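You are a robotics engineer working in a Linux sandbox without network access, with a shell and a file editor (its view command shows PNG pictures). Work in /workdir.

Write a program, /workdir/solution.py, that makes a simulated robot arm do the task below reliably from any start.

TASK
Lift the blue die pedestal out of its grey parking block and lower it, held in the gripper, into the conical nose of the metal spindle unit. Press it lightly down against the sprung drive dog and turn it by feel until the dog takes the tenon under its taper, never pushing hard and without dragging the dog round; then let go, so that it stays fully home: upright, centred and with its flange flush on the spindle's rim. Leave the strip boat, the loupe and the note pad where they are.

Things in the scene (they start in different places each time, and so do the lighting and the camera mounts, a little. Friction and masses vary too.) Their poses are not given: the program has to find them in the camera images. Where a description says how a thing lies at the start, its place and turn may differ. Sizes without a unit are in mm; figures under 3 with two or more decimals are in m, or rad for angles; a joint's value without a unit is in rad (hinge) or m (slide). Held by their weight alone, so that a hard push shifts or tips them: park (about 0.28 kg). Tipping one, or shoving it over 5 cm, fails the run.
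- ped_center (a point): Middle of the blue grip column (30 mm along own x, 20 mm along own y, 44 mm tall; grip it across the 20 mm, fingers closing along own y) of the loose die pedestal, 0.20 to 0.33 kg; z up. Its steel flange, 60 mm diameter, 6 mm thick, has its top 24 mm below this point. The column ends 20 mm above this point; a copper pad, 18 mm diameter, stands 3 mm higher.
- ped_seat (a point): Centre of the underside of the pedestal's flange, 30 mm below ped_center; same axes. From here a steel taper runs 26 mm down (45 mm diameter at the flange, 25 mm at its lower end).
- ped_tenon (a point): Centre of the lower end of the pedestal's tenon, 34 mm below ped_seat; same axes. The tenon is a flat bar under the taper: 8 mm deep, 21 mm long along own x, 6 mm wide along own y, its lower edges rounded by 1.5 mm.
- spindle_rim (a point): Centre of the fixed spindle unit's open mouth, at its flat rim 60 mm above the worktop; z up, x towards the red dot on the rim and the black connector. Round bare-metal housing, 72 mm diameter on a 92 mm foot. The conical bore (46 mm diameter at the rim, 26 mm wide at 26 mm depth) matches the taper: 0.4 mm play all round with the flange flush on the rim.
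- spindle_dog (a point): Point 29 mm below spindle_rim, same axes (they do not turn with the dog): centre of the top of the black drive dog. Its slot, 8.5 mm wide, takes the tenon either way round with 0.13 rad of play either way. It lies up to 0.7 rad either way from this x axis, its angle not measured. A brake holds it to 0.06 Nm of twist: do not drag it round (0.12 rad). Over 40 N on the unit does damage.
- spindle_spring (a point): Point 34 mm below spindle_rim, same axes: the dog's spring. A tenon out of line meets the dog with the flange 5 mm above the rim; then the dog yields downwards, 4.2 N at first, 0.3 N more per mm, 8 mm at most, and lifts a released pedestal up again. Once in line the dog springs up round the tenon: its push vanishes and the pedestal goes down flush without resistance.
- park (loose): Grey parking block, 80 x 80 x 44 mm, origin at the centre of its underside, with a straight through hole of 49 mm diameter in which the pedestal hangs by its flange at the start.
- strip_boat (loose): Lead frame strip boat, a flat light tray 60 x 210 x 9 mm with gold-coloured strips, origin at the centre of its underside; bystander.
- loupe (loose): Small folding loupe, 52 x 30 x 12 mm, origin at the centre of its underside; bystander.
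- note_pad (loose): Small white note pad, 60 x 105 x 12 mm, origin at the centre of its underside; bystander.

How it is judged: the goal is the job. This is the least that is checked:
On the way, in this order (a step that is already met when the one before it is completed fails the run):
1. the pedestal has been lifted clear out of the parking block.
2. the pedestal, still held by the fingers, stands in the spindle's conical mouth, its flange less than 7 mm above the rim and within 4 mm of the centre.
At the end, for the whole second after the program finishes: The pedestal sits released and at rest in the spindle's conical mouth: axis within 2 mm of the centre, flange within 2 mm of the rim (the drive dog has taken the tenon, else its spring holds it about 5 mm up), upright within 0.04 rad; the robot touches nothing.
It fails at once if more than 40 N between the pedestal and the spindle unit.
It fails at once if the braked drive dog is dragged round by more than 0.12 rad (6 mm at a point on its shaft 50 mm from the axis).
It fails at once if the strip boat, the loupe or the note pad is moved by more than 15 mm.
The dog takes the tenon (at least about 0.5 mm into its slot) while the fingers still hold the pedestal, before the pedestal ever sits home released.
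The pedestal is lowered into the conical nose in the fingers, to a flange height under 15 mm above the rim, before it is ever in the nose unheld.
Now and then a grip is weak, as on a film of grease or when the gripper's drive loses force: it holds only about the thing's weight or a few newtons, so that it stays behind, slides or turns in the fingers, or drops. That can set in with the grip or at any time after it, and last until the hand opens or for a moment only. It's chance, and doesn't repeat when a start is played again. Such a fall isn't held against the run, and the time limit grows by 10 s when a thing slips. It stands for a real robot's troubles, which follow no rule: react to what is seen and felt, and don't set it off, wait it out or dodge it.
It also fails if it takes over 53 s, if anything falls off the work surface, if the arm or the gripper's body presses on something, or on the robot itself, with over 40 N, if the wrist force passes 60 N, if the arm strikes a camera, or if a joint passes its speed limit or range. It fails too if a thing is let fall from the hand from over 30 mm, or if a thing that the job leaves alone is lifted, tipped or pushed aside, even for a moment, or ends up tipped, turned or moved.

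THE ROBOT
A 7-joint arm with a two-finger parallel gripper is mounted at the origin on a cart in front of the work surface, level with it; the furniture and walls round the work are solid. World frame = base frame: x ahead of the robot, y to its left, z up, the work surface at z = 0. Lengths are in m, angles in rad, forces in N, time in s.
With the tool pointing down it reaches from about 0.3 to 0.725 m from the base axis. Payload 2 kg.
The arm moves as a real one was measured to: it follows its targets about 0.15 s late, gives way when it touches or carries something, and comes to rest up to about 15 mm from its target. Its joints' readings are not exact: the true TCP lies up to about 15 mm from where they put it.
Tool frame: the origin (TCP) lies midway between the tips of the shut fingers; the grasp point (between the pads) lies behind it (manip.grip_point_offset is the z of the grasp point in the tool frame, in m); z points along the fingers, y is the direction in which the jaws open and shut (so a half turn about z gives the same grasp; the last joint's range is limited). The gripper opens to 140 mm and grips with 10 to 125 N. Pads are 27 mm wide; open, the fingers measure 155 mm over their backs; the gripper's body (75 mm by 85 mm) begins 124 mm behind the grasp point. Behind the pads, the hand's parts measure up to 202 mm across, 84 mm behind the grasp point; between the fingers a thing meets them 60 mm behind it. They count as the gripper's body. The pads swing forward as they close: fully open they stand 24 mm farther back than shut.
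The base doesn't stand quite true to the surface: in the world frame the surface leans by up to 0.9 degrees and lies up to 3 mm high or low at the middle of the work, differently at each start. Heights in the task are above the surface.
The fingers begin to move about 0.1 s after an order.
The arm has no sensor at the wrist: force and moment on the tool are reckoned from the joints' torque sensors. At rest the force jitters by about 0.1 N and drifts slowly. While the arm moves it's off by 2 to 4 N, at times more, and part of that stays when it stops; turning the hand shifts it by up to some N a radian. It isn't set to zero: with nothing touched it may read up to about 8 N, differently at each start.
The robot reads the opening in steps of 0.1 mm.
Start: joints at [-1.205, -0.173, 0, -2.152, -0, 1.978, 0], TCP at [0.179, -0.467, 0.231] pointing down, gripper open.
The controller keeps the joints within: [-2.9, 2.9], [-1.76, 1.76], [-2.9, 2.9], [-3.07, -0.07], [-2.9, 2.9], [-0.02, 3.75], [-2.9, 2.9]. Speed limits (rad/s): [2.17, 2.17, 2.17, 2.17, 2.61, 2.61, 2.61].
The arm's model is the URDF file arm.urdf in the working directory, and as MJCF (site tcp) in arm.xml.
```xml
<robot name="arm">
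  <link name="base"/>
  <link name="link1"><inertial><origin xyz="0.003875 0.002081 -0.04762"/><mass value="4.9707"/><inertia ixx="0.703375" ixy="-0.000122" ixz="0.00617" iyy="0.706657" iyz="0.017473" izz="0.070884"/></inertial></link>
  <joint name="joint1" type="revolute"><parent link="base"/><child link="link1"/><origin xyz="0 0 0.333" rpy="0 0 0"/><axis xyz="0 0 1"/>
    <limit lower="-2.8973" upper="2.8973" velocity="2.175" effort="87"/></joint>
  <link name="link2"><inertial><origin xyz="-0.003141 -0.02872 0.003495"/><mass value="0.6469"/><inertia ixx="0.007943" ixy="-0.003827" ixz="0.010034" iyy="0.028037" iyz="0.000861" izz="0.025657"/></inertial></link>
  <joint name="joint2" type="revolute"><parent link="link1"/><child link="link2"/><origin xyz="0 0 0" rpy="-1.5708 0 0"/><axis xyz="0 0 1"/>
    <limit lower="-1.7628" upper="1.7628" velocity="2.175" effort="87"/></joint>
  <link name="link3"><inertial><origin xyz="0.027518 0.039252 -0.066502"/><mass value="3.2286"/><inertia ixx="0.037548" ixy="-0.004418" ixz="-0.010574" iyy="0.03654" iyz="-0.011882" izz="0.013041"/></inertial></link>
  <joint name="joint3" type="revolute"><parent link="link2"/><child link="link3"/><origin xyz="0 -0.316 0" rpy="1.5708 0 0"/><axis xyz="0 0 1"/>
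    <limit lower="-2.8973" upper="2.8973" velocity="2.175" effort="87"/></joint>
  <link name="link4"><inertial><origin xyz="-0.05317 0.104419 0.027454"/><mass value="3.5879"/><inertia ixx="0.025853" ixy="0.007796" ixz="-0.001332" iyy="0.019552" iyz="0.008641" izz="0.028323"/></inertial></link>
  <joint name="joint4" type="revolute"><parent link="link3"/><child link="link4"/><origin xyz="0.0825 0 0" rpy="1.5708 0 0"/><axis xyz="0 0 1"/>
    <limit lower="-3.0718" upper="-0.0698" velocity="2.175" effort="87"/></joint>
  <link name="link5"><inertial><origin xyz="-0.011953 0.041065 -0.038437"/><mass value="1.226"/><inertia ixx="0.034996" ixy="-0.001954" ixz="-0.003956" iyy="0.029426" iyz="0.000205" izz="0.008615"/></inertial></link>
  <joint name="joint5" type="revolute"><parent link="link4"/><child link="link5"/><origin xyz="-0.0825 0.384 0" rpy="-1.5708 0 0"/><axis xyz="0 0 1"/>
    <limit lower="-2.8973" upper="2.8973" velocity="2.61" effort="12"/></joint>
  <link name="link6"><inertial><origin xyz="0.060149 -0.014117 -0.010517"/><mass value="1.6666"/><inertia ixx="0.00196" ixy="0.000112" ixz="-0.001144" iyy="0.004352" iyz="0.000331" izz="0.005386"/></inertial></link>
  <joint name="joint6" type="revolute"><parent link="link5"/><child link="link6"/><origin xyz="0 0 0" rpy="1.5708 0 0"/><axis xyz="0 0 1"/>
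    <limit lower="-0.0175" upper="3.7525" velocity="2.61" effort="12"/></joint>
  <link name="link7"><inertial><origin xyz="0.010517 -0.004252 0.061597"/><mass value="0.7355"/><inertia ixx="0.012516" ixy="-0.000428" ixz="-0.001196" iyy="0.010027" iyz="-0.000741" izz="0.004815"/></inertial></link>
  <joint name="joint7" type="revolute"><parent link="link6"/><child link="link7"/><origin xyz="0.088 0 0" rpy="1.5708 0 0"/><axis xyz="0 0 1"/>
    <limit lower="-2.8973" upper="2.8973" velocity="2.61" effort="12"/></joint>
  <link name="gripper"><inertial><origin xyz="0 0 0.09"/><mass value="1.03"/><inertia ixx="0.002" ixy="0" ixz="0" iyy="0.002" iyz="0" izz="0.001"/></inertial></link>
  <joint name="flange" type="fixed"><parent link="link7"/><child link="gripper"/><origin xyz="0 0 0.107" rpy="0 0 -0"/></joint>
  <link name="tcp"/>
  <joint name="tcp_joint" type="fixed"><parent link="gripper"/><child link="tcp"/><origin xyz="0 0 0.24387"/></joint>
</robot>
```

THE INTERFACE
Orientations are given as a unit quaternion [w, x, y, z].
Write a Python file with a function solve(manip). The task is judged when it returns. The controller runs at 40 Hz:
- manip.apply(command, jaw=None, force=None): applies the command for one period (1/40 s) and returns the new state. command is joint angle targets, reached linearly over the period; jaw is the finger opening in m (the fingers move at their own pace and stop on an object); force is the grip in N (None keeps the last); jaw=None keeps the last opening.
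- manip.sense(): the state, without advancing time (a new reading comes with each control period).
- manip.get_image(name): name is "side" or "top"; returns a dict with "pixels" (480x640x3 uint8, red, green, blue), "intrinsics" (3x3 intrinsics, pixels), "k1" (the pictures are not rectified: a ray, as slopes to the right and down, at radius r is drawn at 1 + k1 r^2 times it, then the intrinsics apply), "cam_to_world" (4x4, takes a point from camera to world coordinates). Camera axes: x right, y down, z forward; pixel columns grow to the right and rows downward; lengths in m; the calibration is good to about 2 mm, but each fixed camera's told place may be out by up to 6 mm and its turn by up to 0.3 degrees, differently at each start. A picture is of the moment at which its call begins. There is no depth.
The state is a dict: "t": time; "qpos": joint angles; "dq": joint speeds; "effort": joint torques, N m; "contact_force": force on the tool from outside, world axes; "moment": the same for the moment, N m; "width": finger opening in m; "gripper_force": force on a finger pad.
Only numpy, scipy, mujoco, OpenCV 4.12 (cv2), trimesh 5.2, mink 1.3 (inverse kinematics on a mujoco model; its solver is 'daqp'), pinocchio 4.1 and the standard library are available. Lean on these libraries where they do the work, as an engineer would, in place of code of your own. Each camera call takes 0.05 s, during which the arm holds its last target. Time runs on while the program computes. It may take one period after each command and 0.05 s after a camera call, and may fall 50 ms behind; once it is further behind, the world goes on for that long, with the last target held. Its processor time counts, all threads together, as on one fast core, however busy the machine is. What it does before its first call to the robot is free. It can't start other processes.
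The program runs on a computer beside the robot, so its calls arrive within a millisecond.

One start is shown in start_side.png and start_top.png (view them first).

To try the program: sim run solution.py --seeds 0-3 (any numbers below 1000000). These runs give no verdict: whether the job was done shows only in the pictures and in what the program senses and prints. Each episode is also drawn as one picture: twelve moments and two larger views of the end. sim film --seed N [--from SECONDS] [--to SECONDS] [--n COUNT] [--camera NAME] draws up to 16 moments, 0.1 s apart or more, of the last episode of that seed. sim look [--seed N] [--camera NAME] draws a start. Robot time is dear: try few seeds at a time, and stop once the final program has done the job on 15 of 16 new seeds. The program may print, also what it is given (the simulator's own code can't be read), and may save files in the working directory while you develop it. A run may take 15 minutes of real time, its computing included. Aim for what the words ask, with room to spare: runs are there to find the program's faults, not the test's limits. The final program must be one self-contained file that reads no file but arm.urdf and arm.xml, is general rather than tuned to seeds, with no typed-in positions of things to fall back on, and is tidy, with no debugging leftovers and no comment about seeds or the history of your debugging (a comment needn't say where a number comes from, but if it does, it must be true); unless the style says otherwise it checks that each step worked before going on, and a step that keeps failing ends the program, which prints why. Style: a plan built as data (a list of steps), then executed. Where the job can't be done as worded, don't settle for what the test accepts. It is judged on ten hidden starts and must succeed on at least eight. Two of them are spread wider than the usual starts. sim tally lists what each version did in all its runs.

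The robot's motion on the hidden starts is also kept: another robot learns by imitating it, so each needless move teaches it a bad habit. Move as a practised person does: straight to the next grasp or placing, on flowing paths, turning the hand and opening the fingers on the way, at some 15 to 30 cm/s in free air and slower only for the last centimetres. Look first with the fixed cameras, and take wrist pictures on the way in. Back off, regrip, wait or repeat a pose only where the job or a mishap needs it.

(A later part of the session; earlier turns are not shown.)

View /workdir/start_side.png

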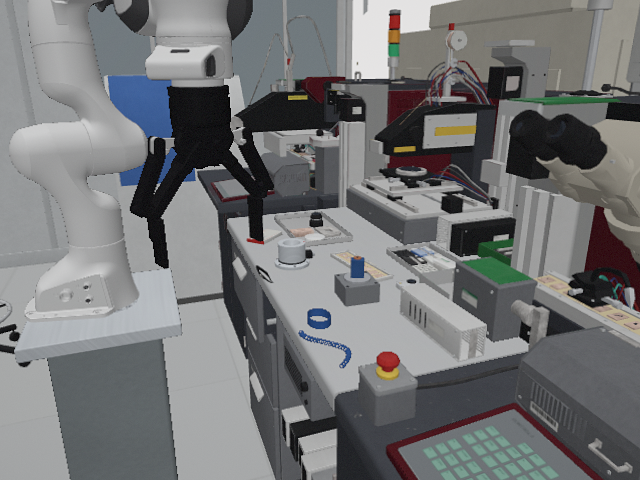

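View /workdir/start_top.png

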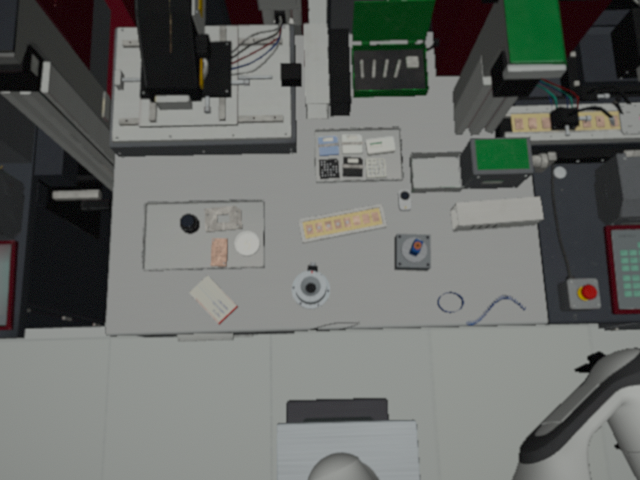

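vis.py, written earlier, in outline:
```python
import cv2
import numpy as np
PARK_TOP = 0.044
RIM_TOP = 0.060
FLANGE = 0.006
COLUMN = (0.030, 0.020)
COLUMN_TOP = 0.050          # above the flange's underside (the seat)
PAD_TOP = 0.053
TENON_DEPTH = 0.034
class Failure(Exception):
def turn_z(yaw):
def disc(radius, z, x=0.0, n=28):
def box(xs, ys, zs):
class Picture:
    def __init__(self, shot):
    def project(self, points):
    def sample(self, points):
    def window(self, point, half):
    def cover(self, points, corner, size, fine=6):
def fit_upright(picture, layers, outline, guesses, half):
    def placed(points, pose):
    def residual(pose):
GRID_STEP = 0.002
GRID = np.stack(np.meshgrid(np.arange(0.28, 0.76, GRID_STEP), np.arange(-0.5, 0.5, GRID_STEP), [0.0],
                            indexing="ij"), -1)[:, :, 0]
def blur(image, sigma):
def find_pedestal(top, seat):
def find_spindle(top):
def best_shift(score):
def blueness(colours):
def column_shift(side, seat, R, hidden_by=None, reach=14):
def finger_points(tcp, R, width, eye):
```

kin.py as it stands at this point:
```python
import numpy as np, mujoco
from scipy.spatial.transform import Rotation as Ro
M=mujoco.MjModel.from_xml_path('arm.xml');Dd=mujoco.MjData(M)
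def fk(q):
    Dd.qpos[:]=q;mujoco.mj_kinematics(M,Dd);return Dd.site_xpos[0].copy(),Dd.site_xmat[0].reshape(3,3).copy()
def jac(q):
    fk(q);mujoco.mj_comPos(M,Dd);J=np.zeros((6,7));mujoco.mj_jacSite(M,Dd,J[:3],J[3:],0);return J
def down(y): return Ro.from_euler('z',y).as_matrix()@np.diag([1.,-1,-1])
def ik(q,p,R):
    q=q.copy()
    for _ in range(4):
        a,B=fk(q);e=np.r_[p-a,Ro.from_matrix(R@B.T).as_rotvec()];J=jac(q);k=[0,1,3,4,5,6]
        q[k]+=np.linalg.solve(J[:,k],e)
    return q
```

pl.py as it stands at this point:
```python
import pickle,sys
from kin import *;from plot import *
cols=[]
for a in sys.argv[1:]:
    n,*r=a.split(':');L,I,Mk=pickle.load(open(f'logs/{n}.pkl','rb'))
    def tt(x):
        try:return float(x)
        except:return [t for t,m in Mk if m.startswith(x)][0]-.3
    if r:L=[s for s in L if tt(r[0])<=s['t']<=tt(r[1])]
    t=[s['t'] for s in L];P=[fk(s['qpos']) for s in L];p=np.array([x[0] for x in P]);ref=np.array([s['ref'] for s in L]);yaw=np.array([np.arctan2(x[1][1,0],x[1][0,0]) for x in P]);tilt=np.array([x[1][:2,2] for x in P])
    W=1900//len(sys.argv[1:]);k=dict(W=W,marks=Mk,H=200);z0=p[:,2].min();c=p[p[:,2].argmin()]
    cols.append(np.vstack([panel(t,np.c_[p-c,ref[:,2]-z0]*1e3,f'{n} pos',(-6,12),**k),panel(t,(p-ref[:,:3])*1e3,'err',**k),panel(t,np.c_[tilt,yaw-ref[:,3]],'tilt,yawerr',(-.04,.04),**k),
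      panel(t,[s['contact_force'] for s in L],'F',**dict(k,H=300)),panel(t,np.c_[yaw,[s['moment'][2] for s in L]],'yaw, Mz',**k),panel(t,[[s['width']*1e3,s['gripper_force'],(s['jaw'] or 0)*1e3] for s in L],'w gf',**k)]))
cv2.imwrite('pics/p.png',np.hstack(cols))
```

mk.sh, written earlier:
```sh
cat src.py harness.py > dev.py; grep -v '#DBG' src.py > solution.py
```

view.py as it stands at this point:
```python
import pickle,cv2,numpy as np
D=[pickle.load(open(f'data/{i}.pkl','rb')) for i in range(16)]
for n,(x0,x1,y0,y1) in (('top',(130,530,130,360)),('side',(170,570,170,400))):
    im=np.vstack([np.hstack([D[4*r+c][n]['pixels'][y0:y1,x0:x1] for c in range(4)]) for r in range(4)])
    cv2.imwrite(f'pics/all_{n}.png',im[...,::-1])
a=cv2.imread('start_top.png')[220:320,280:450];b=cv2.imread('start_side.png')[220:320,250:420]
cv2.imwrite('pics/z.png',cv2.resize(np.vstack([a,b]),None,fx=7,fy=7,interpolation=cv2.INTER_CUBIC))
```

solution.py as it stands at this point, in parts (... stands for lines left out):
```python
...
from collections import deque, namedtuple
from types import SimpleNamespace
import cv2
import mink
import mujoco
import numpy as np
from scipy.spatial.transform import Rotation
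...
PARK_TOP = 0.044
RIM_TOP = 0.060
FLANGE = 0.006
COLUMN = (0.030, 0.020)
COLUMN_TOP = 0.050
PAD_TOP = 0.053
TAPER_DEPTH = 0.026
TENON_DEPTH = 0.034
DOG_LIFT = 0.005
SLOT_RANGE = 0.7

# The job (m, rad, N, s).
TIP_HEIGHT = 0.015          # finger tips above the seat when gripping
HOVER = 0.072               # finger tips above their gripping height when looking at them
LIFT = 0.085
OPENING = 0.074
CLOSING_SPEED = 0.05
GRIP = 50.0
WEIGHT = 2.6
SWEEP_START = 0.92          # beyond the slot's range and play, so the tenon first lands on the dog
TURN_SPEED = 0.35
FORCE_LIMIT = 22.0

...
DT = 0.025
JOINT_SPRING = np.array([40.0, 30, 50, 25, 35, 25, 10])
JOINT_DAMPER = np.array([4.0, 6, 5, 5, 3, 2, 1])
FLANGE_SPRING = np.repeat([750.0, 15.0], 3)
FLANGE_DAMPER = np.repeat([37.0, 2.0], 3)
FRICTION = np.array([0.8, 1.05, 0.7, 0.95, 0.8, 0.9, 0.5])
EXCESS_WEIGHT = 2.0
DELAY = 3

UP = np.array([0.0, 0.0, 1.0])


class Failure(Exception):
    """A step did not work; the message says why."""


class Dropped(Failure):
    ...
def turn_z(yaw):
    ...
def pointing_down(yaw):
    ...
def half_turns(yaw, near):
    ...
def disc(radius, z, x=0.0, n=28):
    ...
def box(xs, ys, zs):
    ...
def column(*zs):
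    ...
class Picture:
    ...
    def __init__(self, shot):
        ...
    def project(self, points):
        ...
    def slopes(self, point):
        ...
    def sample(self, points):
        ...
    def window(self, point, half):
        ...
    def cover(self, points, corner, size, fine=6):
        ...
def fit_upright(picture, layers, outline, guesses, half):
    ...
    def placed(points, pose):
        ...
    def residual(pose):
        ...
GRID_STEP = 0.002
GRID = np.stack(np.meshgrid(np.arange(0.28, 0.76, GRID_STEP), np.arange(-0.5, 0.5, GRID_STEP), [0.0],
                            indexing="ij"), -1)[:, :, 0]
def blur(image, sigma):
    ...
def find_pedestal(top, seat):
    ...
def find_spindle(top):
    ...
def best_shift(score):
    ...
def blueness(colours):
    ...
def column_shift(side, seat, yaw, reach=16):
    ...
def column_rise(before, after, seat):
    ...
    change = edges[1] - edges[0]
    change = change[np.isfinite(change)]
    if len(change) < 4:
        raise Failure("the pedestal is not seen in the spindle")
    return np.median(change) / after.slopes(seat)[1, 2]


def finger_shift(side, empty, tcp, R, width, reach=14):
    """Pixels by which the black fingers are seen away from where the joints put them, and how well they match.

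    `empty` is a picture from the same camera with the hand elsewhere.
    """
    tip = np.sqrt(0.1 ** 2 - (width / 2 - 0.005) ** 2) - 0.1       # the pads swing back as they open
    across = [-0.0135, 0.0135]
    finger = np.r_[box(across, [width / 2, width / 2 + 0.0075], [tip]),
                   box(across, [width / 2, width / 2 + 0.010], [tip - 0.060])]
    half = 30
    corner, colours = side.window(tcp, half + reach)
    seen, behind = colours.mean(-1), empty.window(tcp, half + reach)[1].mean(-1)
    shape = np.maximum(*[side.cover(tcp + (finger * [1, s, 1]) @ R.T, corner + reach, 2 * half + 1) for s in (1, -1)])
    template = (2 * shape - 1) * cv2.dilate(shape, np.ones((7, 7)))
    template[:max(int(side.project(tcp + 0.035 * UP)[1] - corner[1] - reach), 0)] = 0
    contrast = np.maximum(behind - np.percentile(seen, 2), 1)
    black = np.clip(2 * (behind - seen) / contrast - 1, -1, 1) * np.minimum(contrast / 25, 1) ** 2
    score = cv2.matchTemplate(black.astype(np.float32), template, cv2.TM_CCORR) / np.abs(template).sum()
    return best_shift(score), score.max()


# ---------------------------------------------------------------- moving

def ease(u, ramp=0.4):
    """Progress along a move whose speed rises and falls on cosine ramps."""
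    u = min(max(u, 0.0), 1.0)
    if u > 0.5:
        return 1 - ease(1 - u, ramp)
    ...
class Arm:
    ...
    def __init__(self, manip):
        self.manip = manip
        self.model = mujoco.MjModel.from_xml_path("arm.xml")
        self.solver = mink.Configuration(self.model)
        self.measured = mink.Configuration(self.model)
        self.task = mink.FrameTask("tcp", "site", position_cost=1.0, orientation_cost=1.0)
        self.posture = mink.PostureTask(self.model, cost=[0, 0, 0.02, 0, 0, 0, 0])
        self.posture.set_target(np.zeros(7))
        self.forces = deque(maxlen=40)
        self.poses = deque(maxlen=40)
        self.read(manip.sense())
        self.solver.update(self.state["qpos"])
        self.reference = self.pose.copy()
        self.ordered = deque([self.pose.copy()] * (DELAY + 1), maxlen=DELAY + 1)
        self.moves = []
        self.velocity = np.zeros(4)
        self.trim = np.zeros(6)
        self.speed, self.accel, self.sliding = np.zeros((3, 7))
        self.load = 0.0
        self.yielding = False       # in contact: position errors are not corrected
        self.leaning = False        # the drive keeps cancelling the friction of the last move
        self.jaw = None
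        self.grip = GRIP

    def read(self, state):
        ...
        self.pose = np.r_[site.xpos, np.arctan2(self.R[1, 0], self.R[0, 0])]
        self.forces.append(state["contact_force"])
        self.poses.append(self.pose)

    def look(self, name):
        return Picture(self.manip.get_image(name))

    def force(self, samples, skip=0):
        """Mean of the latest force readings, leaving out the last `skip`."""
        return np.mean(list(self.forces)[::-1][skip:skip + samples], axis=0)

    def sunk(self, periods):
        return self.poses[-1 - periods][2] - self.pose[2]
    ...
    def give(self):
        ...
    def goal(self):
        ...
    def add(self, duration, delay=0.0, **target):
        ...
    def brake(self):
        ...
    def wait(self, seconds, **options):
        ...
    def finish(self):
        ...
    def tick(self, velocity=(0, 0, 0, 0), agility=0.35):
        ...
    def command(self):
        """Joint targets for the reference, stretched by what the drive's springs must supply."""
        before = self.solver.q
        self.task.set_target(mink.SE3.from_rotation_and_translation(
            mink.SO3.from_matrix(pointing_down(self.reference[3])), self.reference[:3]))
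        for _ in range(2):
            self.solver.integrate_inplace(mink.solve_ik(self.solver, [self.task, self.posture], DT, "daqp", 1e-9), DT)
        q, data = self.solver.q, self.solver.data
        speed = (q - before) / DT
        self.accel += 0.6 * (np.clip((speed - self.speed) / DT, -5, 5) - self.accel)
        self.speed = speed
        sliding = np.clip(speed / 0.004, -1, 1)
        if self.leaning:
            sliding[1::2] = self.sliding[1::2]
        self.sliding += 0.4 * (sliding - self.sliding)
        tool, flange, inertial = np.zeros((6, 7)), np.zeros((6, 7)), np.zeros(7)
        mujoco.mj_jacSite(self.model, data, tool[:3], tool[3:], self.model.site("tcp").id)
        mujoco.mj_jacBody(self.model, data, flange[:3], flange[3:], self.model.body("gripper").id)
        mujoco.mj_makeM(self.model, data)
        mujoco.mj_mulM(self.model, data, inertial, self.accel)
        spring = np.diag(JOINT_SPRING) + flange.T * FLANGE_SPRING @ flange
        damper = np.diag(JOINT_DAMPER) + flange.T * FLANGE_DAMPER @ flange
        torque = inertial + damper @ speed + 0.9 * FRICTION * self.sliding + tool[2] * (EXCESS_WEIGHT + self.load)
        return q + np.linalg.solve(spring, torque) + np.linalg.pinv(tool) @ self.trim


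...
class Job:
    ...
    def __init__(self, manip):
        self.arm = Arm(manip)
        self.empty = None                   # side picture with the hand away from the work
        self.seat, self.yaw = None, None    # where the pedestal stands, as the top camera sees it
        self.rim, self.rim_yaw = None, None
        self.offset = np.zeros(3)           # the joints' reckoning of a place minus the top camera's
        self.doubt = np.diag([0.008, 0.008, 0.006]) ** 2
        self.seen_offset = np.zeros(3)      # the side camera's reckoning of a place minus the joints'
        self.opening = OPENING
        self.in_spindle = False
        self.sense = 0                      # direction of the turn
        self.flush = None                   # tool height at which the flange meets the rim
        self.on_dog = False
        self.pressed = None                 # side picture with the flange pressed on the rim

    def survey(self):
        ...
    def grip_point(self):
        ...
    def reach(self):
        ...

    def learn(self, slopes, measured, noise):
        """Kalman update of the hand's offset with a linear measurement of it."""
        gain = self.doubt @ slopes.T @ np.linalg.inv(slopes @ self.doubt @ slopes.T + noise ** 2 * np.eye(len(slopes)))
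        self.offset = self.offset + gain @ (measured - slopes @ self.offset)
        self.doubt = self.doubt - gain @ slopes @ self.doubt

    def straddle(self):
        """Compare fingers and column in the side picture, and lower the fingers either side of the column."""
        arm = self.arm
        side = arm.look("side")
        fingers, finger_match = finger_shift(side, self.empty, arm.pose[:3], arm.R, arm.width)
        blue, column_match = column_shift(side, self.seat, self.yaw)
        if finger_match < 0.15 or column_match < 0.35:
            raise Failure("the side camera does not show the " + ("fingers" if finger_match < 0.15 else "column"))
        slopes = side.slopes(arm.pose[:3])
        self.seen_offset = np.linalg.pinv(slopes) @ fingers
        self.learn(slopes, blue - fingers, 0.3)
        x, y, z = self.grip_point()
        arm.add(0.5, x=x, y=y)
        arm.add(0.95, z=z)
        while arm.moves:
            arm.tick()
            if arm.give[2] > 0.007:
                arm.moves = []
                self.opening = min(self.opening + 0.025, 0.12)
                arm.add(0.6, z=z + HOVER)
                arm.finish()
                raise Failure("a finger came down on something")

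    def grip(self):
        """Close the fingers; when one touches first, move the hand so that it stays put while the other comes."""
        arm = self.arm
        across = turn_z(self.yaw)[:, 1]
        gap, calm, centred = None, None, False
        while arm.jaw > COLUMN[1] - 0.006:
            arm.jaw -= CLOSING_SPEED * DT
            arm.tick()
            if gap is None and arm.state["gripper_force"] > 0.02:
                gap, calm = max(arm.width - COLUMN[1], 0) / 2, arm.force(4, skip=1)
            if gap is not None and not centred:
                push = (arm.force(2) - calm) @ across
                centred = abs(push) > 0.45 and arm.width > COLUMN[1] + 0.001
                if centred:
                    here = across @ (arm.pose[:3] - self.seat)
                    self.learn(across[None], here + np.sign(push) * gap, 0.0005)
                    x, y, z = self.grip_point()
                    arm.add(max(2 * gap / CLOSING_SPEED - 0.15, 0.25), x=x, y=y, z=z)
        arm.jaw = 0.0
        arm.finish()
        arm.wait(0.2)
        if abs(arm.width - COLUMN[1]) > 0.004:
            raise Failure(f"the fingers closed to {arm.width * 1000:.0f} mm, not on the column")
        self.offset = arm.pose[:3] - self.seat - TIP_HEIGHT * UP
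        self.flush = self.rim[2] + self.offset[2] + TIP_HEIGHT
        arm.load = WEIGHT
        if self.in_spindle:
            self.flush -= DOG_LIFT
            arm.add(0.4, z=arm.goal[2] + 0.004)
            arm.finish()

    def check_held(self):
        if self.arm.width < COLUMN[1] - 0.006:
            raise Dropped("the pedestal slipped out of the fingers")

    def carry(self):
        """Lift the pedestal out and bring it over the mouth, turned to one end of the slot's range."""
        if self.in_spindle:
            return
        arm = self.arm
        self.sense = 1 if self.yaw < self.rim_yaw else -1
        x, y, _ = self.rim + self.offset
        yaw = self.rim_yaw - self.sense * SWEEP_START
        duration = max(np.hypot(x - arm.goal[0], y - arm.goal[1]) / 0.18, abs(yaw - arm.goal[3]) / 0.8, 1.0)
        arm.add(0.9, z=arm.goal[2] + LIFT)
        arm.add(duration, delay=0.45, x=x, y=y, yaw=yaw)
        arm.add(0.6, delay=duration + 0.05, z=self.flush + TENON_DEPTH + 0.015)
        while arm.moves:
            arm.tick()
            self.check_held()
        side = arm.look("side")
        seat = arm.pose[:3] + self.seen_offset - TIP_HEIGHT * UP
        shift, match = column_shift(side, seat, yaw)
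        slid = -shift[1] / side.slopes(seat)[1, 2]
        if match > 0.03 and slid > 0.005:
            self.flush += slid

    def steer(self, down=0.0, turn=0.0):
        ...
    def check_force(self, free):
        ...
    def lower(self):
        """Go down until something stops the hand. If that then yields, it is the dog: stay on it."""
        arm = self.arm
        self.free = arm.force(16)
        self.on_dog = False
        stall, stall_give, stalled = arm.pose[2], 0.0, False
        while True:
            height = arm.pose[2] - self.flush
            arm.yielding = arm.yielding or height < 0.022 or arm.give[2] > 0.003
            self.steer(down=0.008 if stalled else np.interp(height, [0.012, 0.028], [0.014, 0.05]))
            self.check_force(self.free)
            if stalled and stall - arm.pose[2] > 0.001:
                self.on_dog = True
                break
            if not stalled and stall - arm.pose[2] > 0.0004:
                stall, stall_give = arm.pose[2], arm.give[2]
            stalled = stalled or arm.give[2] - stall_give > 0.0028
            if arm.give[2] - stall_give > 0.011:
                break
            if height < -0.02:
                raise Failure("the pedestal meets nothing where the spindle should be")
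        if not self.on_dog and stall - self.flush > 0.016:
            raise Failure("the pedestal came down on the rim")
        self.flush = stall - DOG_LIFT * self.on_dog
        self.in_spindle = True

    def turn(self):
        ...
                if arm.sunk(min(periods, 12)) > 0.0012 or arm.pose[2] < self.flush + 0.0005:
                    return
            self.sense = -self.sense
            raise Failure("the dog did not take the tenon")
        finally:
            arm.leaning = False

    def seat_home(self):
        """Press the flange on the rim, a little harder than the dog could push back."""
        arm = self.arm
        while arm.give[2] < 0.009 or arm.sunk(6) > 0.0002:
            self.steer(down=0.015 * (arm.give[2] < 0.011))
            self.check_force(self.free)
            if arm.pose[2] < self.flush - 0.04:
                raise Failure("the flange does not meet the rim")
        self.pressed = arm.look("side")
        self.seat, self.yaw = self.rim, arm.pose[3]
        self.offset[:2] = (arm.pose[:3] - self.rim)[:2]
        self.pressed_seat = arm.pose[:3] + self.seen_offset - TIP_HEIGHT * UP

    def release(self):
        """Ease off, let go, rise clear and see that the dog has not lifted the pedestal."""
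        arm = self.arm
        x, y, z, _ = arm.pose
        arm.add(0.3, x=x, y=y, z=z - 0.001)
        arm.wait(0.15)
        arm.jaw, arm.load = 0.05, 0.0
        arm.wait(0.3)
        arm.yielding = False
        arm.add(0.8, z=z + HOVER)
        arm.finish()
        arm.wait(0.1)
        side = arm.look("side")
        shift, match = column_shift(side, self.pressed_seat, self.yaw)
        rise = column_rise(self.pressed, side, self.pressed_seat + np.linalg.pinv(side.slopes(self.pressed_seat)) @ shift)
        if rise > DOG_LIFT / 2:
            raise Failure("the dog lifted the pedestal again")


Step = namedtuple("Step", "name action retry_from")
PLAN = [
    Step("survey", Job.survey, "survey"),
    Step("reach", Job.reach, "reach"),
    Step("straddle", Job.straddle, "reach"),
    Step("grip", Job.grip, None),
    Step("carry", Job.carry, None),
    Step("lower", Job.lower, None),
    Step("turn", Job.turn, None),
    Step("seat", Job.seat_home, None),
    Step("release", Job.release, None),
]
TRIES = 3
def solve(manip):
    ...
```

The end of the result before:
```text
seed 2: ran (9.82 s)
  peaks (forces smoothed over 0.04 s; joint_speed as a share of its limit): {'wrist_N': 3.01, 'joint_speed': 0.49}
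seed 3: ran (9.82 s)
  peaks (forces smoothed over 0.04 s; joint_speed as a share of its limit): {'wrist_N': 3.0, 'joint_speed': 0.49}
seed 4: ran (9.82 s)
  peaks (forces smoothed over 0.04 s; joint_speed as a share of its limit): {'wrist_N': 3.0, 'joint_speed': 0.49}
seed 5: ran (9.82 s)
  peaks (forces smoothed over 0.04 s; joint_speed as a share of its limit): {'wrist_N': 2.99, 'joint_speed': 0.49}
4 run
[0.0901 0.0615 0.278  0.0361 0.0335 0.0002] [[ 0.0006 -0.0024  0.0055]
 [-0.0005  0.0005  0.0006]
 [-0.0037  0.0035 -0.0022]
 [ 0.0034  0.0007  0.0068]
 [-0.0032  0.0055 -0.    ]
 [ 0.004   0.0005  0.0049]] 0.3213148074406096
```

```bash
cd /workdir; cat > cov.py <<'E'
from vis import *;from kin import *
import pickle,copy
np.set_printoptions(precision=2,suppress=True)
L,I,P=pickle.load(open('e1_0.pkl','rb'));top,side=Picture(I[0][1]),Picture(I[0][2]);q0,qm,q1=I[0][0]['qpos'],I[1][0]['qpos'],I[3][0]['qpos']
def cam(c,x):
    d=copy.copy(c);d.eye=c.eye+x[:3];d.R=Ro.from_rotvec(x[3:]).as_matrix()@c.R;return d
def h(x):
    T,S=cam(top,x[7:13]),cam(side,x[13:19]);ped=P+[0,0,.08]+x[19:22];o={}
    p,R=fk(q0+x[:7]);o['start']=np.r_[S.project(p+R@[0,.07,-.024]),S.project(p+R@[0,-.07,-.024])]
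    p,R=fk((q0+q1)/2+x[:7]);o['mid']=S.project(p)
    p,R=fk(q1+x[:7]);o['hover']=S.project(p);b=Dd.body('link6');o['cap']=T.project(b.xpos+b.xmat.reshape(3,3)@[.09,.06,0])/2
    o['ped']=np.r_[T.project(ped),S.project(ped)];o['out']=p-ped;return o
h0=h(np.zeros(22));J={k:np.stack([(h(e*1e-5)[k]-h0[k])/1e-5 for e in np.eye(22)],1) for k in h0}
for sq in(.004,.008):
  C=np.diag(np.r_[[sq]*7,[.003]*3,[.0025]*3,[.003]*3,[.0025]*3,1,1,.002]**2);print('tcp',np.sqrt(np.diag(J['out'][:,:7]@C[:7,:7]@J['out'][:,:7].T))*1e3)
  for use in(['hover'],['hover','cap'],['hover','start'],['hover','cap','start'],['hover','cap','start','mid']):
    H=np.vstack([J[k] for k in use+['ped']]);Cp=np.linalg.inv(np.linalg.inv(C)+H.T@H/.4**2);print(sq,use,np.sqrt(np.diag(J['out']@Cp@J['out'].T))*1e3)
E
python3 cov.py
```

```text
tcp [2.7  2.95 2.67]
0.004 ['hover'] [1.91 4.19 1.87]
0.004 ['hover', 'cap'] [1.36 2.05 1.42]
0.004 ['hover', 'start'] [1.74 3.7  1.68]
0.004 ['hover', 'cap', 'start'] [1.32 1.97 1.34]
0.004 ['hover', 'cap', 'start', 'mid'] [1.25 1.96 1.29]
tcp [5.39 5.91 5.33]
0.008 ['hover'] [2.28 5.51 2.32]
0.008 ['hover', 'cap'] [1.55 2.8  1.62]
0.008 ['hover', 'start'] [1.79 3.85 1.76]
0.008 ['hover', 'cap', 'start'] [1.42 2.3  1.45]
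0.008 ['hover', 'cap', 'start', 'mid'] [1.34 2.28 1.39]
```

```bash
cd /workdir; sed -i 's/(-6,12)/(-8,16)/' pl.py; python3 pl.py 6:lower:12; python3 - <<'E'
import pickle,cv2,numpy as np
from vis import Picture;from kin import fk
L,I,_=pickle.load(open('logs/6.pkl','rb'));p=fk(I[-2][1]['qpos'])[0]
cv2.imwrite('pics/z.png',np.hstack([cv2.resize(Picture(x[2]).window(p,26)[1],None,fx=8,fy=8,interpolation=0) for x in I[-3:]])[...,::-1])
E
```

View /workdir/pics/p.png

View /workdir/pics/z.png

```text
[ WARN:0@0.628] global loadsave.cpp:1063 imwrite_ Unsupported depth image for selected encoder is fallbacked to CV_8U.
```

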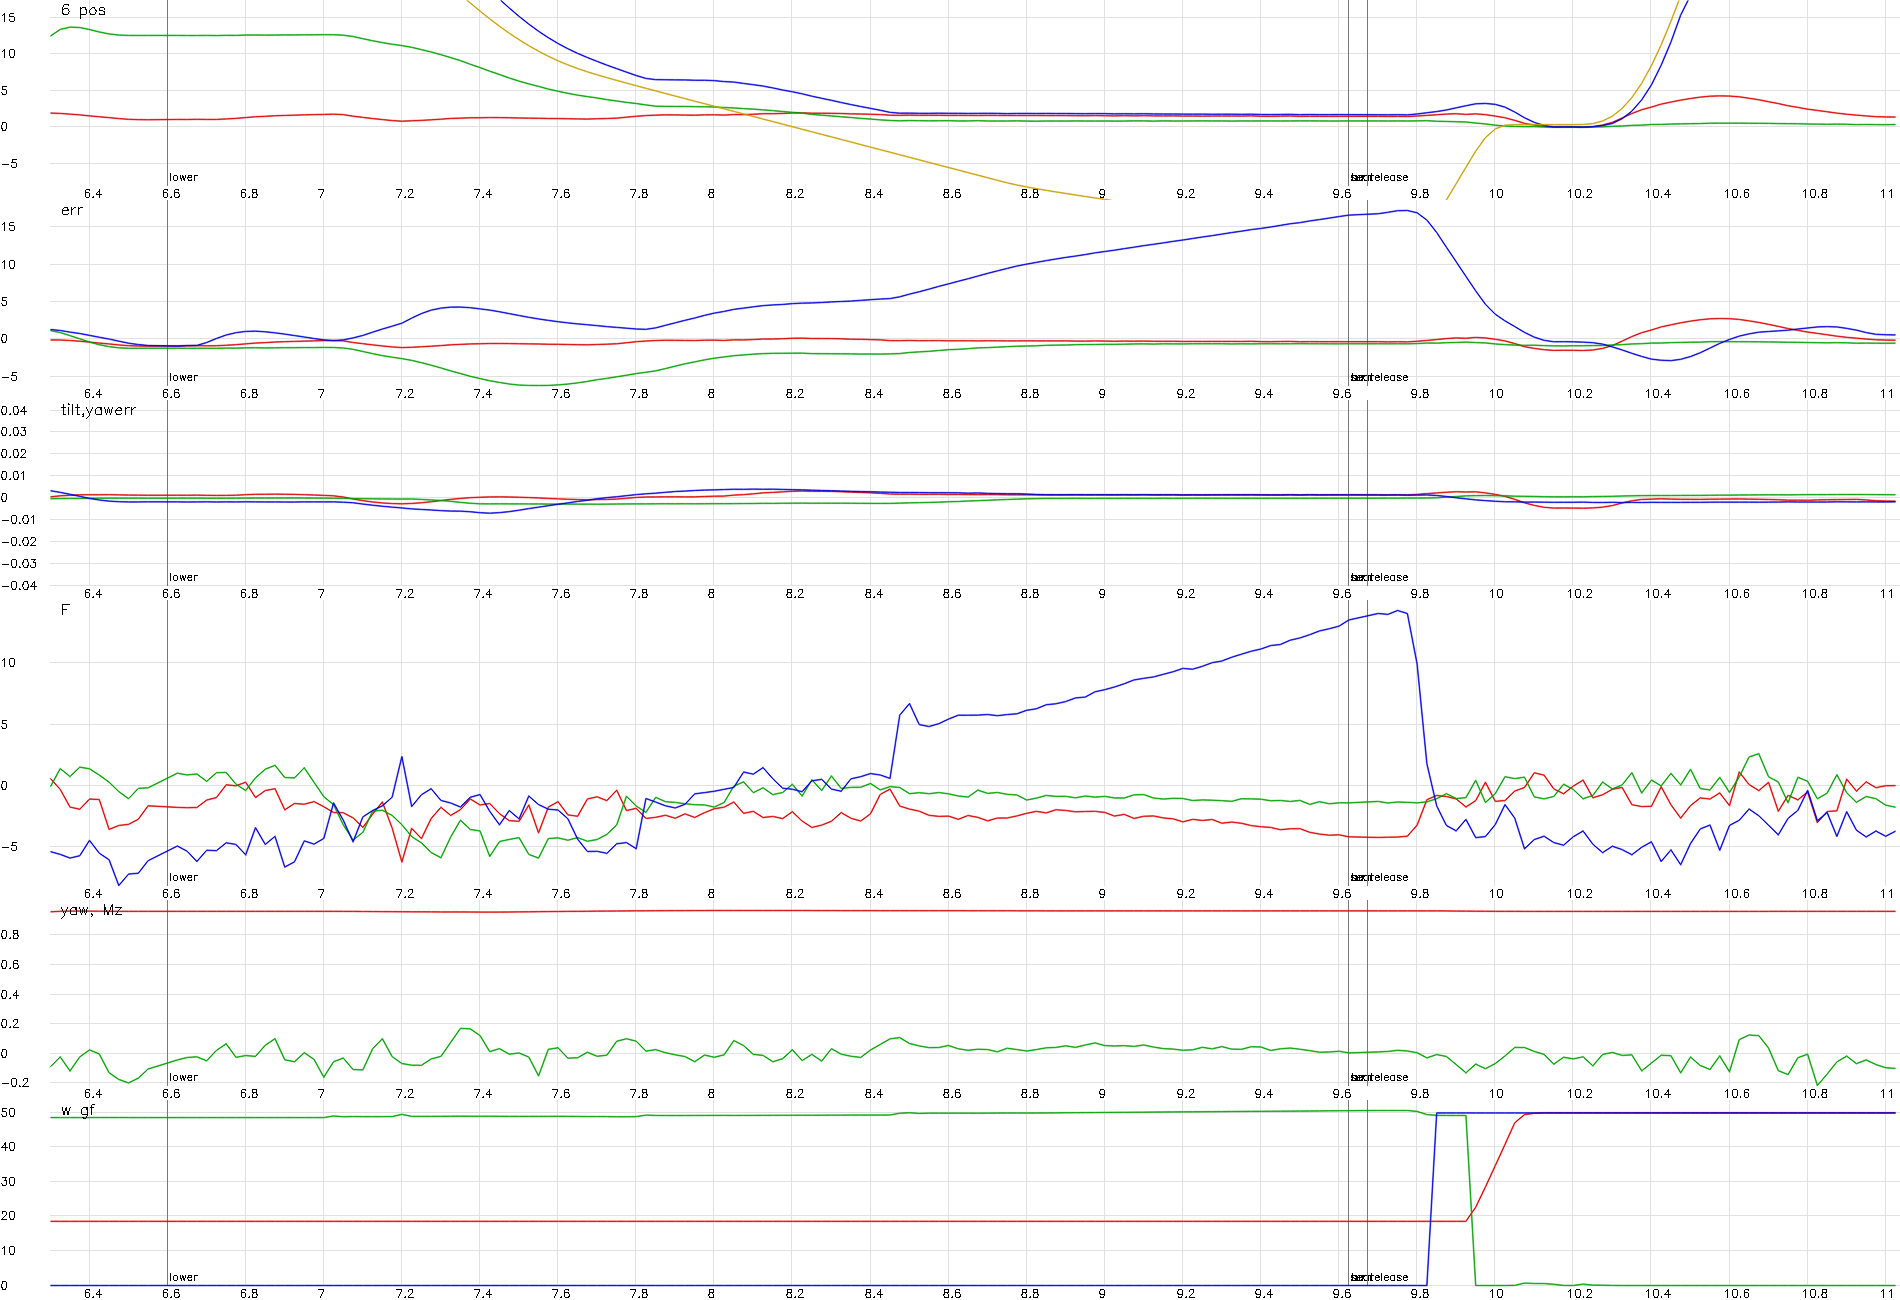

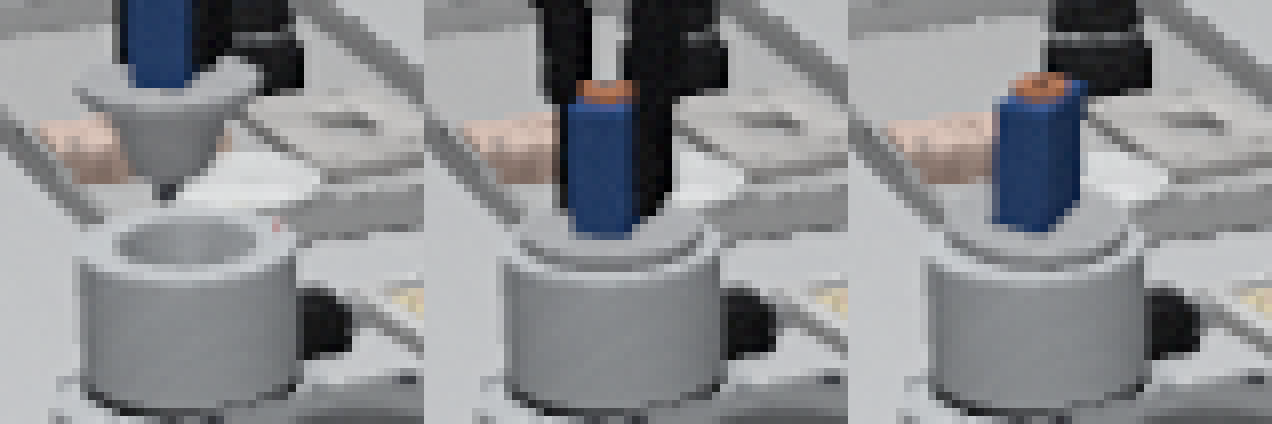

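```bash
cd /workdir; python3 - <<'E'
s=open('src.py').read()
def rep(a,b,c=1):
    global s
    assert s.count(a)>=1,a
    s=s.replace(a,b)
def between(a,b,new):
    global s
    i=s.index(a);j=s.index(b,i);s=s[:i]+new+s[j:]
rep("def finger_shift(side, empty, tcp, R, width, reach=14):","def finger_shift(side, empty, tcp, R, width, holding=False):")
between("    half = 30\n    corner, colours = side.window(tcp","# ---------------------------------------------------------------- moving",'''    half, reach = 30, 3 if holding else 14
    corner, colours = side.window(tcp, half + reach)
    seen, behind = colours.mean(-1), empty.window(tcp, half + reach)[1].mean(-1)
    nearer = np.sign((side.eye - tcp) @ R[:, 1])
    near, far, held = (side.cover(tcp + points @ R.T, corner + reach, 2 * half + 1) for points in (
        finger * [1, nearer, 1], finger * [1, -nearer, 1], column(TIP_HEIGHT - FLANGE, TIP_HEIGHT - COLUMN_TOP)))
    shape = np.minimum(near + far * (1 - held * holding), 1)
    template = (2 * shape - 1) * cv2.dilate(shape, np.ones((7, 7)))
    template[:max(int(side.project(tcp + 0.035 * UP)[1] - corner[1] - reach), 0)] = 0
    contrast = np.maximum(behind - np.percentile(seen, 2), 1)
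    black = np.clip(2 * (behind - seen) / contrast - 1, -1, 1) * np.minimum(contrast / 25, 1) ** 2
    black -= (black + 1) * blueness(colours)
    score = cv2.matchTemplate(black.astype(np.float32), template, cv2.TM_CCORR) / np.abs(template).sum()
    return best_shift(score), score.max()


def cap_shift(top, rim, reach=16):
    """Pixels by which the dark cap on the wrist is seen away from where the joints put it, and how well it matches."""
    half = 34
    corner, colours = top.window(rim.mean(0), half + reach)
    grey = colours.mean(-1)
    dark = np.median(grey[half + reach - 6:half + reach + 7, half + reach - 6:half + reach + 7])
    shape = top.cover(rim, corner + reach, 2 * half + 1, fine=4)
    template = (2 * shape - 1) * (cv2.dilate(shape, np.ones((5, 5))) - cv2.erode(shape, np.ones((5, 5))))
    cap = np.clip(1 - (grey - dark) / 25, -1, 1).astype(np.float32)
    score = cv2.matchTemplate(cap, template, cv2.TM_CCORR) / np.abs(template).sum()
    return best_shift(score), score.max()


''')
rep('''UP = np.array''','''# Rim of the dark cap on top of the wrist, in link 6's frame, as fitted to top-camera pictures.
CAP_CENTRE = np.array([0.090, 0.0615, 0.0])
CAP_AXES = np.array([[0.0347, -0.0099, 0.0], [0.0, 0.0, 0.0335]])

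UP = np.array''')
rep('''    def force(self, s''','''    def cap(self):
        link = self.measured.data.body("link6")
        return link.xpos + (CAP_CENTRE + disc(1.0, 0.0)[:, :2] @ CAP_AXES) @ link.xmat.reshape(3, 3).T

    def force(self, s''')
rep('''        self.leaning = False        # the drive keeps cancelling the friction of the last move
''','''        self.lean = np.zeros(7)     # share of the joints' friction taken up in advance while they stand
''')
rep('''        sliding = np.clip(speed / 0.004, -1, 1)
        if self.leaning:
            sliding[1::2] = self.sliding[1::2]
        self.sliding += 0.4 * (sliding - self.sliding)
''','''        self.sliding += 0.4 * (np.clip(speed / 0.004 + self.lean, -1, 1) - self.sliding)
''')
rep("OPENING = 0.074\nCLOSING_SPEED = 0.05","OPENING = 0.070\nCLOSING_SPEED = 0.05")
between("    def straddle","    def check_held",'''    def straddle(self):
        """Compare hand and column in both pictures, and lower the fingers either side of the column.

        They come down a little to one side, so that it is known which of them will touch first.
        """
        arm = self.arm
        tcp, R, width, cap = arm.pose[:3], arm.R, arm.width, arm.cap()
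        side = arm.look("side")
        fingers, finger_match = finger_shift(side, self.empty, tcp, R, width)
        blue, column_match = column_shift(side, self.seat, self.yaw)
        print('straddle', fingers, finger_match, blue, column_match) #DBG
        if finger_match < 0.15 or column_match < 0.35:
            raise Failure("the side camera does not show the " + ("fingers" if finger_match < 0.15 else "column"))
        slopes = side.slopes(tcp)
        self.seen_offset = np.linalg.pinv(slopes) @ fingers
        self.learn(slopes, blue - fingers, 0.3)
        arm.tick()
        cap, top = arm.cap(), arm.look("top")
        shift, match = cap_shift(top, cap)
        print('cap', shift, match, self.offset*1e3, end=' ') #DBG
        if match > 0.4:
            self.learn(top.slopes(cap.mean(0)), -shift, 3.5)
        across = turn_z(self.yaw)[:, 1]
        aside = min(2.2 * np.sqrt(across @ self.doubt @ across), 0.012)
        print(self.offset*1e3, aside*1e3) #DBG
        x, y, z = self.grip_point() - aside * across
        arm.add(0.5, x=x, y=y)
        arm.add(0.95, z=z)
        while arm.moves:
            arm.tick()
            if arm.give[2] > 0.007:
                arm.moves = []
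                self.opening = min(self.opening + 0.025, 0.12)
                arm.add(0.6, z=z + HOVER)
                arm.finish()
                raise Failure("a finger came down on something")

    def grip(self):
        """Close until one finger touches, then centre the hand on the column while the other finger comes."""
        arm = self.arm
        across = turn_z(self.yaw)[:, 1]
        while arm.state["gripper_force"] < 0.02 and arm.width > COLUMN[1]:
            arm.jaw = max(arm.jaw - CLOSING_SPEED * DT, 0.0)
            arm.tick()
        gap = max((arm.width - COLUMN[1]) / 2 - 0.0005, 0.0)
        print('touch', gap*1e3, 'surprise', (across @ (arm.pose[:3] - self.seat - self.offset) + gap)*1e3) #DBG
        self.learn(across[None], across @ (arm.pose[:3] - self.seat) + gap, 0.0005)
        x, y, z = self.grip_point()
        arm.add(0.25 + 15 * gap, x=x, y=y, z=z)
        while arm.moves:
            arm.jaw = min(arm.jaw, COLUMN[1] + 2 * across @ (arm.goal - arm.reference)[:3])
            arm.tick()
        arm.jaw = 0.0
        arm.wait(0.25)
        if abs(arm.width - COLUMN[1]) > 0.004:
            raise Failure(f"the fingers closed to {arm.width * 1000:.0f} mm, not on the column")
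        print('grip', self.offset*1e3, (arm.pose[:3] - self.seat - TIP_HEIGHT * UP)*1e3, arm.width, arm.state['gripper_force']) #DBG
        self.flush = self.rim[2] + arm.pose[2] - self.seat[2]
        arm.load = WEIGHT

''')
between('''        side = arm.look("side")
        seat = arm.pose[:3] + self.seen''',"    def seat_home",'''        self.check_hold()

    def check_hold(self):
        """See how the pedestal sits in the fingers."""
        arm = self.arm
        side = arm.look("side")
        tcp = arm.pose[:3] + self.seen_offset
        slopes = side.slopes(tcp)
        fingers, _ = finger_shift(side, self.empty, tcp, arm.R, COLUMN[1], holding=True)
        blue, match = column_shift(side, tcp - TIP_HEIGHT * UP, arm.pose[3])
        slopes = slopes @ turn_z(arm.pose[3])[:, [0, 2]]
        along, raised = np.linalg.solve(slopes.T @ slopes + np.diag([110.0, 30.0]) ** 2, slopes.T @ (blue - fingers))
        print('held', fingers, blue, match, 'ecc', along*1e3, raised*1e3) #DBG
        self.eccentric = np.clip(along, -0.005, 0.005) if match > 0.03 else 0.0
        if match > 0.03 and raised < -0.005:
            self.flush -= raised

    def steer(self, down):
        """One period of going down in the spindle, along with the sideways push of the cone."""
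        arm = self.arm
        pushed = arm.give[:2] * arm.yielding
        arm.tick(np.r_[4.0 * (pushed - np.clip(pushed, -0.001, 0.001)), -down, 0.0])
        self.check_contact()

    def check_contact(self):
        self.check_held()
        if np.linalg.norm(self.arm.force(3) - self.free) > FORCE_LIMIT:
            raise Failure("the pedestal jams in the spindle")

    def push(self, samples):
        """Upward force on the pedestal."""
        return (self.arm.force(samples) - self.free)[2]

    def lower(self):
        """Go down until something stops the hand. If that then yields, it is the dog: stay on it."""
        arm = self.arm
        self.free = arm.force(16)
        self.on_dog = False
        stall, stall_give, stalled = arm.pose[2], 0.0, False
        while arm.give[2] - stall_give < 0.007 or arm.give[2] < 0.009:
            height = arm.pose[2] - self.flush
            arm.yielding = arm.yielding or height < 0.022 or arm.give[2] > 0.003
            self.steer(0.008 if stalled else np.interp(height, [0.012, 0.028], [0.014, 0.05]))
            if stalled and stall - arm.pose[2] > 0.0007:
                self.on_dog = True
                break
            if not stalled and stall - arm.pose[2] > 0.0004:
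                stall, stall_give = arm.pose[2], arm.give[2]
            stalled = stalled or (arm.give[2] - stall_give > 0.002 and arm.give[2] > 0.003 and self.push(6) > 2.5)
            if height < -0.02:
                raise Failure("the pedestal meets nothing where the spindle should be")
        print('lower', self.on_dog, (stall - self.flush)*1e3, stall_give*1e3, arm.give*1e3, (arm.pose[:3]-self.rim-self.offset)[:2]*1e3, arm.force(4)-self.free) #DBG
        if not self.on_dog and stall - self.flush > 0.016:
            raise Failure("the pedestal came down on the rim")
        self.flush = arm.pose[2] if not self.on_dog else stall - DOG_LIFT
        self.in_spindle = True

    def turn(self):
        """Turn the pedestal about its own axis until the dog's push vanishes and the hand drops."""
        if not self.on_dog:
            return
        arm = self.arm
        arm.lean = 0.4 * arm.sliding * [0, 1, 0, 1, 0, 1, 0]
        try:
            arm.wait(0.25)
            print('hold', (arm.pose[2]-self.flush)*1e3, arm.force(6)-self.free); p0=arm.pose; mx=np.zeros(2) #DBG
            rate, periods = self.sense * TURN_SPEED, 0
            while self.sense * (arm.pose[3] - self.rim_yaw) < SLOT_RANGE + 0.1:
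                arm.tick(-rate * self.eccentric * np.r_[turn_z(arm.reference[3])[:, 1], 0] + [0, 0, 0, rate])
                self.check_contact()
                periods += 1
                relief = (arm.force(min(periods + 8, 30), skip=8) - arm.force(6))[2]
                if arm.sunk(min(periods, 10)) > 0.0008 or relief > 3.0:
                    print('drop', self.sense, arm.pose[3]-self.rim_yaw, (arm.pose[2]-self.flush)*1e3, arm.sunk(10)*1e3, relief, 'orbit', (arm.pose-p0)[:2]*1e3, arm.give*1e3) #DBG
                    arm.wait(0.2)
                    print('after', (arm.pose[2]-self.flush)*1e3, self.push(4)) #DBG
                    return
            self.sense = -self.sense
            raise Failure("the dog did not take the tenon")
        finally:
            arm.lean = np.zeros(7)

''')
rep("arm.give[2] < 0.009 or arm.sunk(6) > 0.0002","arm.give[2] < 0.007 or arm.sunk(6) > 0.0002")
rep("self.steer(down=0.015 * (arm.give[2] < 0.011))\n            self.check_force(self.free)","self.steer(0.015 * (arm.give[2] < 0.0075))")
rep("arm.add(0.3, x=x, y=y, z=z - 0.001)\n        arm.wait(0.15)","arm.add(0.3, x=x, y=y, z=z - 0.003)\n        arm.wait(0.15)")
rep("rise > DOG_LIFT / 2","rise > 0.0015")
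rep("        self.on_dog = False\n        self.pressed","        self.eccentric = 0.0                # the pedestal's axis from the tool's, along the column's length\n        self.free = None                    # force reading with the pedestal hanging free\n        self.on_dog = False\n        self.pressed")
open('src.py','w').write(s)
E
sh mk.sh; sim run dev.py --seeds 0-5 | grep -v drawn
```

```text
seed 0: ran (14.62 s)
  peaks (forces smoothed over 0.04 s; joint_speed as a share of its limit): {'wrist_N': 9.18, 'joint_speed': 0.46}
  printed:
    straddle [-2.94   2.284] 0.50952756 [-2.185 -0.753] 0.6756819
    cap [-0.437 -3.364] 0.7862066 [3.325 2.67  7.346] [ 1.966 -1.429  8.419] 7.4232326827591555
    touch 4.041000000000001 surprise -3.8089226287629057
    grip [ 0.791 -6.091  9.691] [ 1.13  -5.165  9.813] 0.018340000000000002 50.36344528198242
    held [ 1.529 -0.854] [ 1.014 -0.262] 0.49230817 ecc -1.8382766082323792 -0.8530327003077527
    lower True 2.858883940494064 0.9888046065795741 [-0.667 -0.15   4.993] [-0.868  0.032] [-1.264 -2.243  6.54 ]
    hold 3.9814497278078678 [-1.501 -2.353  7.311]
    drop -1 0.7908848952867693 3.8930812500258263 0.03134626265879903 3.3750209363525134 orbit [-0.111 -0.249] [-0.907 -0.27   5.632]
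    after 3.8777498072350705 3.3005820883849695
    seat 0.08179946008715633 [-1.712  0.268 11.624]
    rise 5.3971420698452075 [-0.521 -2.555] 0.6798014
    release: the dog lifted the pedestal again
    Giving up.
    log 9
seed 1: ran (15.92 s)
  peaks (forces smoothed over 0.04 s; joint_speed as a share of its limit): {'wrist_N': 10.75, 'joint_speed': 0.48}
  printed:
    straddle [0.069 2.699] 0.7766851 [4.546 1.73 ] 0.7339974
    cap [-3.785  2.417] 0.843496 [10.289 -2.665  1.765] [ 9.132 -5.478  2.764] 9.002983363614685
    touch 0.0 surprise -9.690423014908085
    grip [  5.793 -14.542   6.036] [  6.187 -14.824   3.442] 0.018602 49.12728488445282
    held [-0.904 -0.659] [-0.937 -1.247] 0.10016274 ecc -0.03781891831353622 1.5905923491506677
    lower True 4.342743999785667 1.137761471607865 [ 1.181 -0.353  5.294] [ 2.494 -0.353] [-2.034 -0.883  4.765]
    hold 3.1372279796032245 [-0.462 -2.835  5.631]
    drop 1 0.19455232079443174 1.3222785036137719 0.9296258855738537 0.08476642988382377 orbit [2.063 1.442] [3.539 1.09  3.46 ]
    after 0.49045642276640544 4.898113010753156
    seat 0.42155179065211934 [-6.951 -0.622 11.038]
    rise -0.011487494913904646 [-1.237 -1.064] 0.68866295
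    The pedestal is home in the spindle.
    log 10
seed 2: ran (13.3 s)
  peaks (forces smoothed over 0.04 s; joint_speed as a share of its limit): {'wrist_N': 8.43, 'joint_speed': 0.36}
  printed:
    straddle [-2.309 -1.139] 0.715658 [-2.38  -0.937] 0.7351443
    cap [ 0.273 -3.426] 0.7246362 [-0.244 -0.16  -0.401] [-0.437 -0.455 -0.315] 6.473032317241103
    touch 0.0 surprise -6.708378018576811
    grip [-3.513 -9.16   2.695] [-4.004 -8.682  0.28 ] 0.018602 48.64542603492737
    held [-0.724 -0.046] [-1.291 -0.208] 0.62571114 ecc -2.5363511103354384 1.2038753685374157
    lower True 6.0781651491270265 2.178909463785905 [1.6   1.448 5.134] [6.052 1.685] [-0.772 -0.324  4.79 ]
    hold 3.395886456701885 [-0.903 -0.528  4.843]
    drop -1 0.591327868101037 2.067619241262558 0.7304067715424301 3.2437503235576672 orbit [0.792 0.108] [1.399 2.232 4.197]
    after 0.5403277267100881 2.2310324611911097
    seat 0.3067773262067641 [-2.034 -1.524  7.568]
    rise -0.40186084743360984 [-2.17 -0.33] 0.661217
    The pedestal is home in the spindle.
    log 8
seed 3: ran (15.55 s)
  peaks (forces smoothed over 0.04 s; joint_speed as a share of its limit): {'wrist_N': 10.53, 'joint_speed': 0.34}
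  printed:
    straddle [-0.945  2.248] 0.8300644 [-0.509  1.686] 0.6957181
    cap [ 2.472 -1.929] 0.6330126 [1.084 0.249 1.129] [1.663 1.67  0.58 ] 7.727351533075764
    touch 2.1415000000000015 surprise -5.616925668646914
    grip [-0.987 -4.223  2.734] [-0.537 -4.396  1.755] 0.018471 49.01902914047241
    held [-0.533  1.094] [-1.1    0.452] 0.55587274 ecc -2.556101302930767 2.339035887735738
    lower True 7.145510779164185 1.4413397248651538 [ 1.193 -0.252  5.299] [ 2.715 -0.256] [-0.034 -2.507  4.149]
    hold 3.5956202353844557 [ 0.45  -0.675  2.986]
    drop -1 -0.24663085707432547 1.5003949709930242 0.9131770609074052 1.6895045527543293 orbit [ 2.687 -0.248] [3.386 2.311 3.543]
    after 0.42497105574892946 2.3417252991019426
    seat 0.041512449947656016 [-4.525 -2.507  8.243]
    rise 0.4250055676868006 [-1.665  0.875] 0.72582096
    The pedestal is home in the spindle.
    log 11
seed 4: ran (14.85 s)
  peaks (forces smoothed over 0.04 s; joint_speed as a share of its limit): {'wrist_N': 7.56, 'joint_speed': 0.59}
  printed:
    straddle [-2.599  2.278] 0.58096963 [ 1.76  -0.098] 0.73980564
    cap [-2.034  2.69 ] 0.83885527 [11.834 -0.77   5.538] [10.619 -3.815  6.473] 9.53671298499466
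    touch 3.3860000000000006 surprise -6.681133392837092
    grip [  8.515 -10.092   8.497] [ 9.126 -9.168  8.206] 0.018471 49.954233169555664
    held [ 2.089 -0.486] [ 1.625 -1.155] 0.50819325 ecc -1.7919664428420012 2.130723706915197
    lower True 5.384770945514414 1.283742492518794 [-1.114 -1.251  4.371] [-2.416 -2.026] [-0.458 -0.744  4.879]
    hold 3.8973042644549483 [-1.896 -0.614  5.287]
    drop -1 0.5412287665793357 3.064425424241901 0.8484801650931739 2.1930969998992467 orbit [ 0.338 -0.573] [-0.992 -1.132  4.298]
    after 1.044516598449341 2.8074487336858303
    seat 0.9388845670180168 [-1.402 -0.334  7.469]
    rise -0.22875665186062732 [ 1.655 -0.82 ] 0.7189219
    The pedestal is home in the spindle.
    log 12
seed 5: ran (16.8 s)
  peaks (forces smoothed over 0.04 s; joint_speed as a share of its limit): {'wrist_N': 5.55, 'joint_speed': 0.36}
  printed:
    straddle [-3.828  0.346] 0.7763255 [-0.82  -1.099] 0.7059263
    cap [-0.037  0.105] 0.7261117 [ 7.795 -1.581  3.342] [ 7.43  -2.031  3.42 ] 9.912559994567896
    touch 3.3860000000000006 surprise -6.9525532807487265
    grip [ 4.671 -8.45   5.337] [ 5.414 -7.384  4.616] 0.018471 49.70860004425049
    held [ 0.846 -0.341] [ 0.583 -0.917] 0.11824263 ecc -0.6180756093370195 1.356590540986835
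    lower True 3.442320540912633 0.9082813950810481 [ 0.163 -0.231  5.733] [ 0.163 -0.219] [0.23 0.08 7.56]
    hold 3.689380874341813 [-0.025  0.527  6.993]
    drop 1 0.23685579151965497 2.0274633013656618 0.9980869463119824 2.9649055863574616 orbit [-0.686 -0.609] [-0.624 -1.732  4.486]
    after 0.07657439296618329 1.8182528900331614
    seat -0.12979058876166905 [-0.572 -0.41   6.686]
    rise -0.07740721442949222 [ 0.62  -0.713] 0.65825135
    The pedestal is home in the spindle.
    log 13
6 run
```

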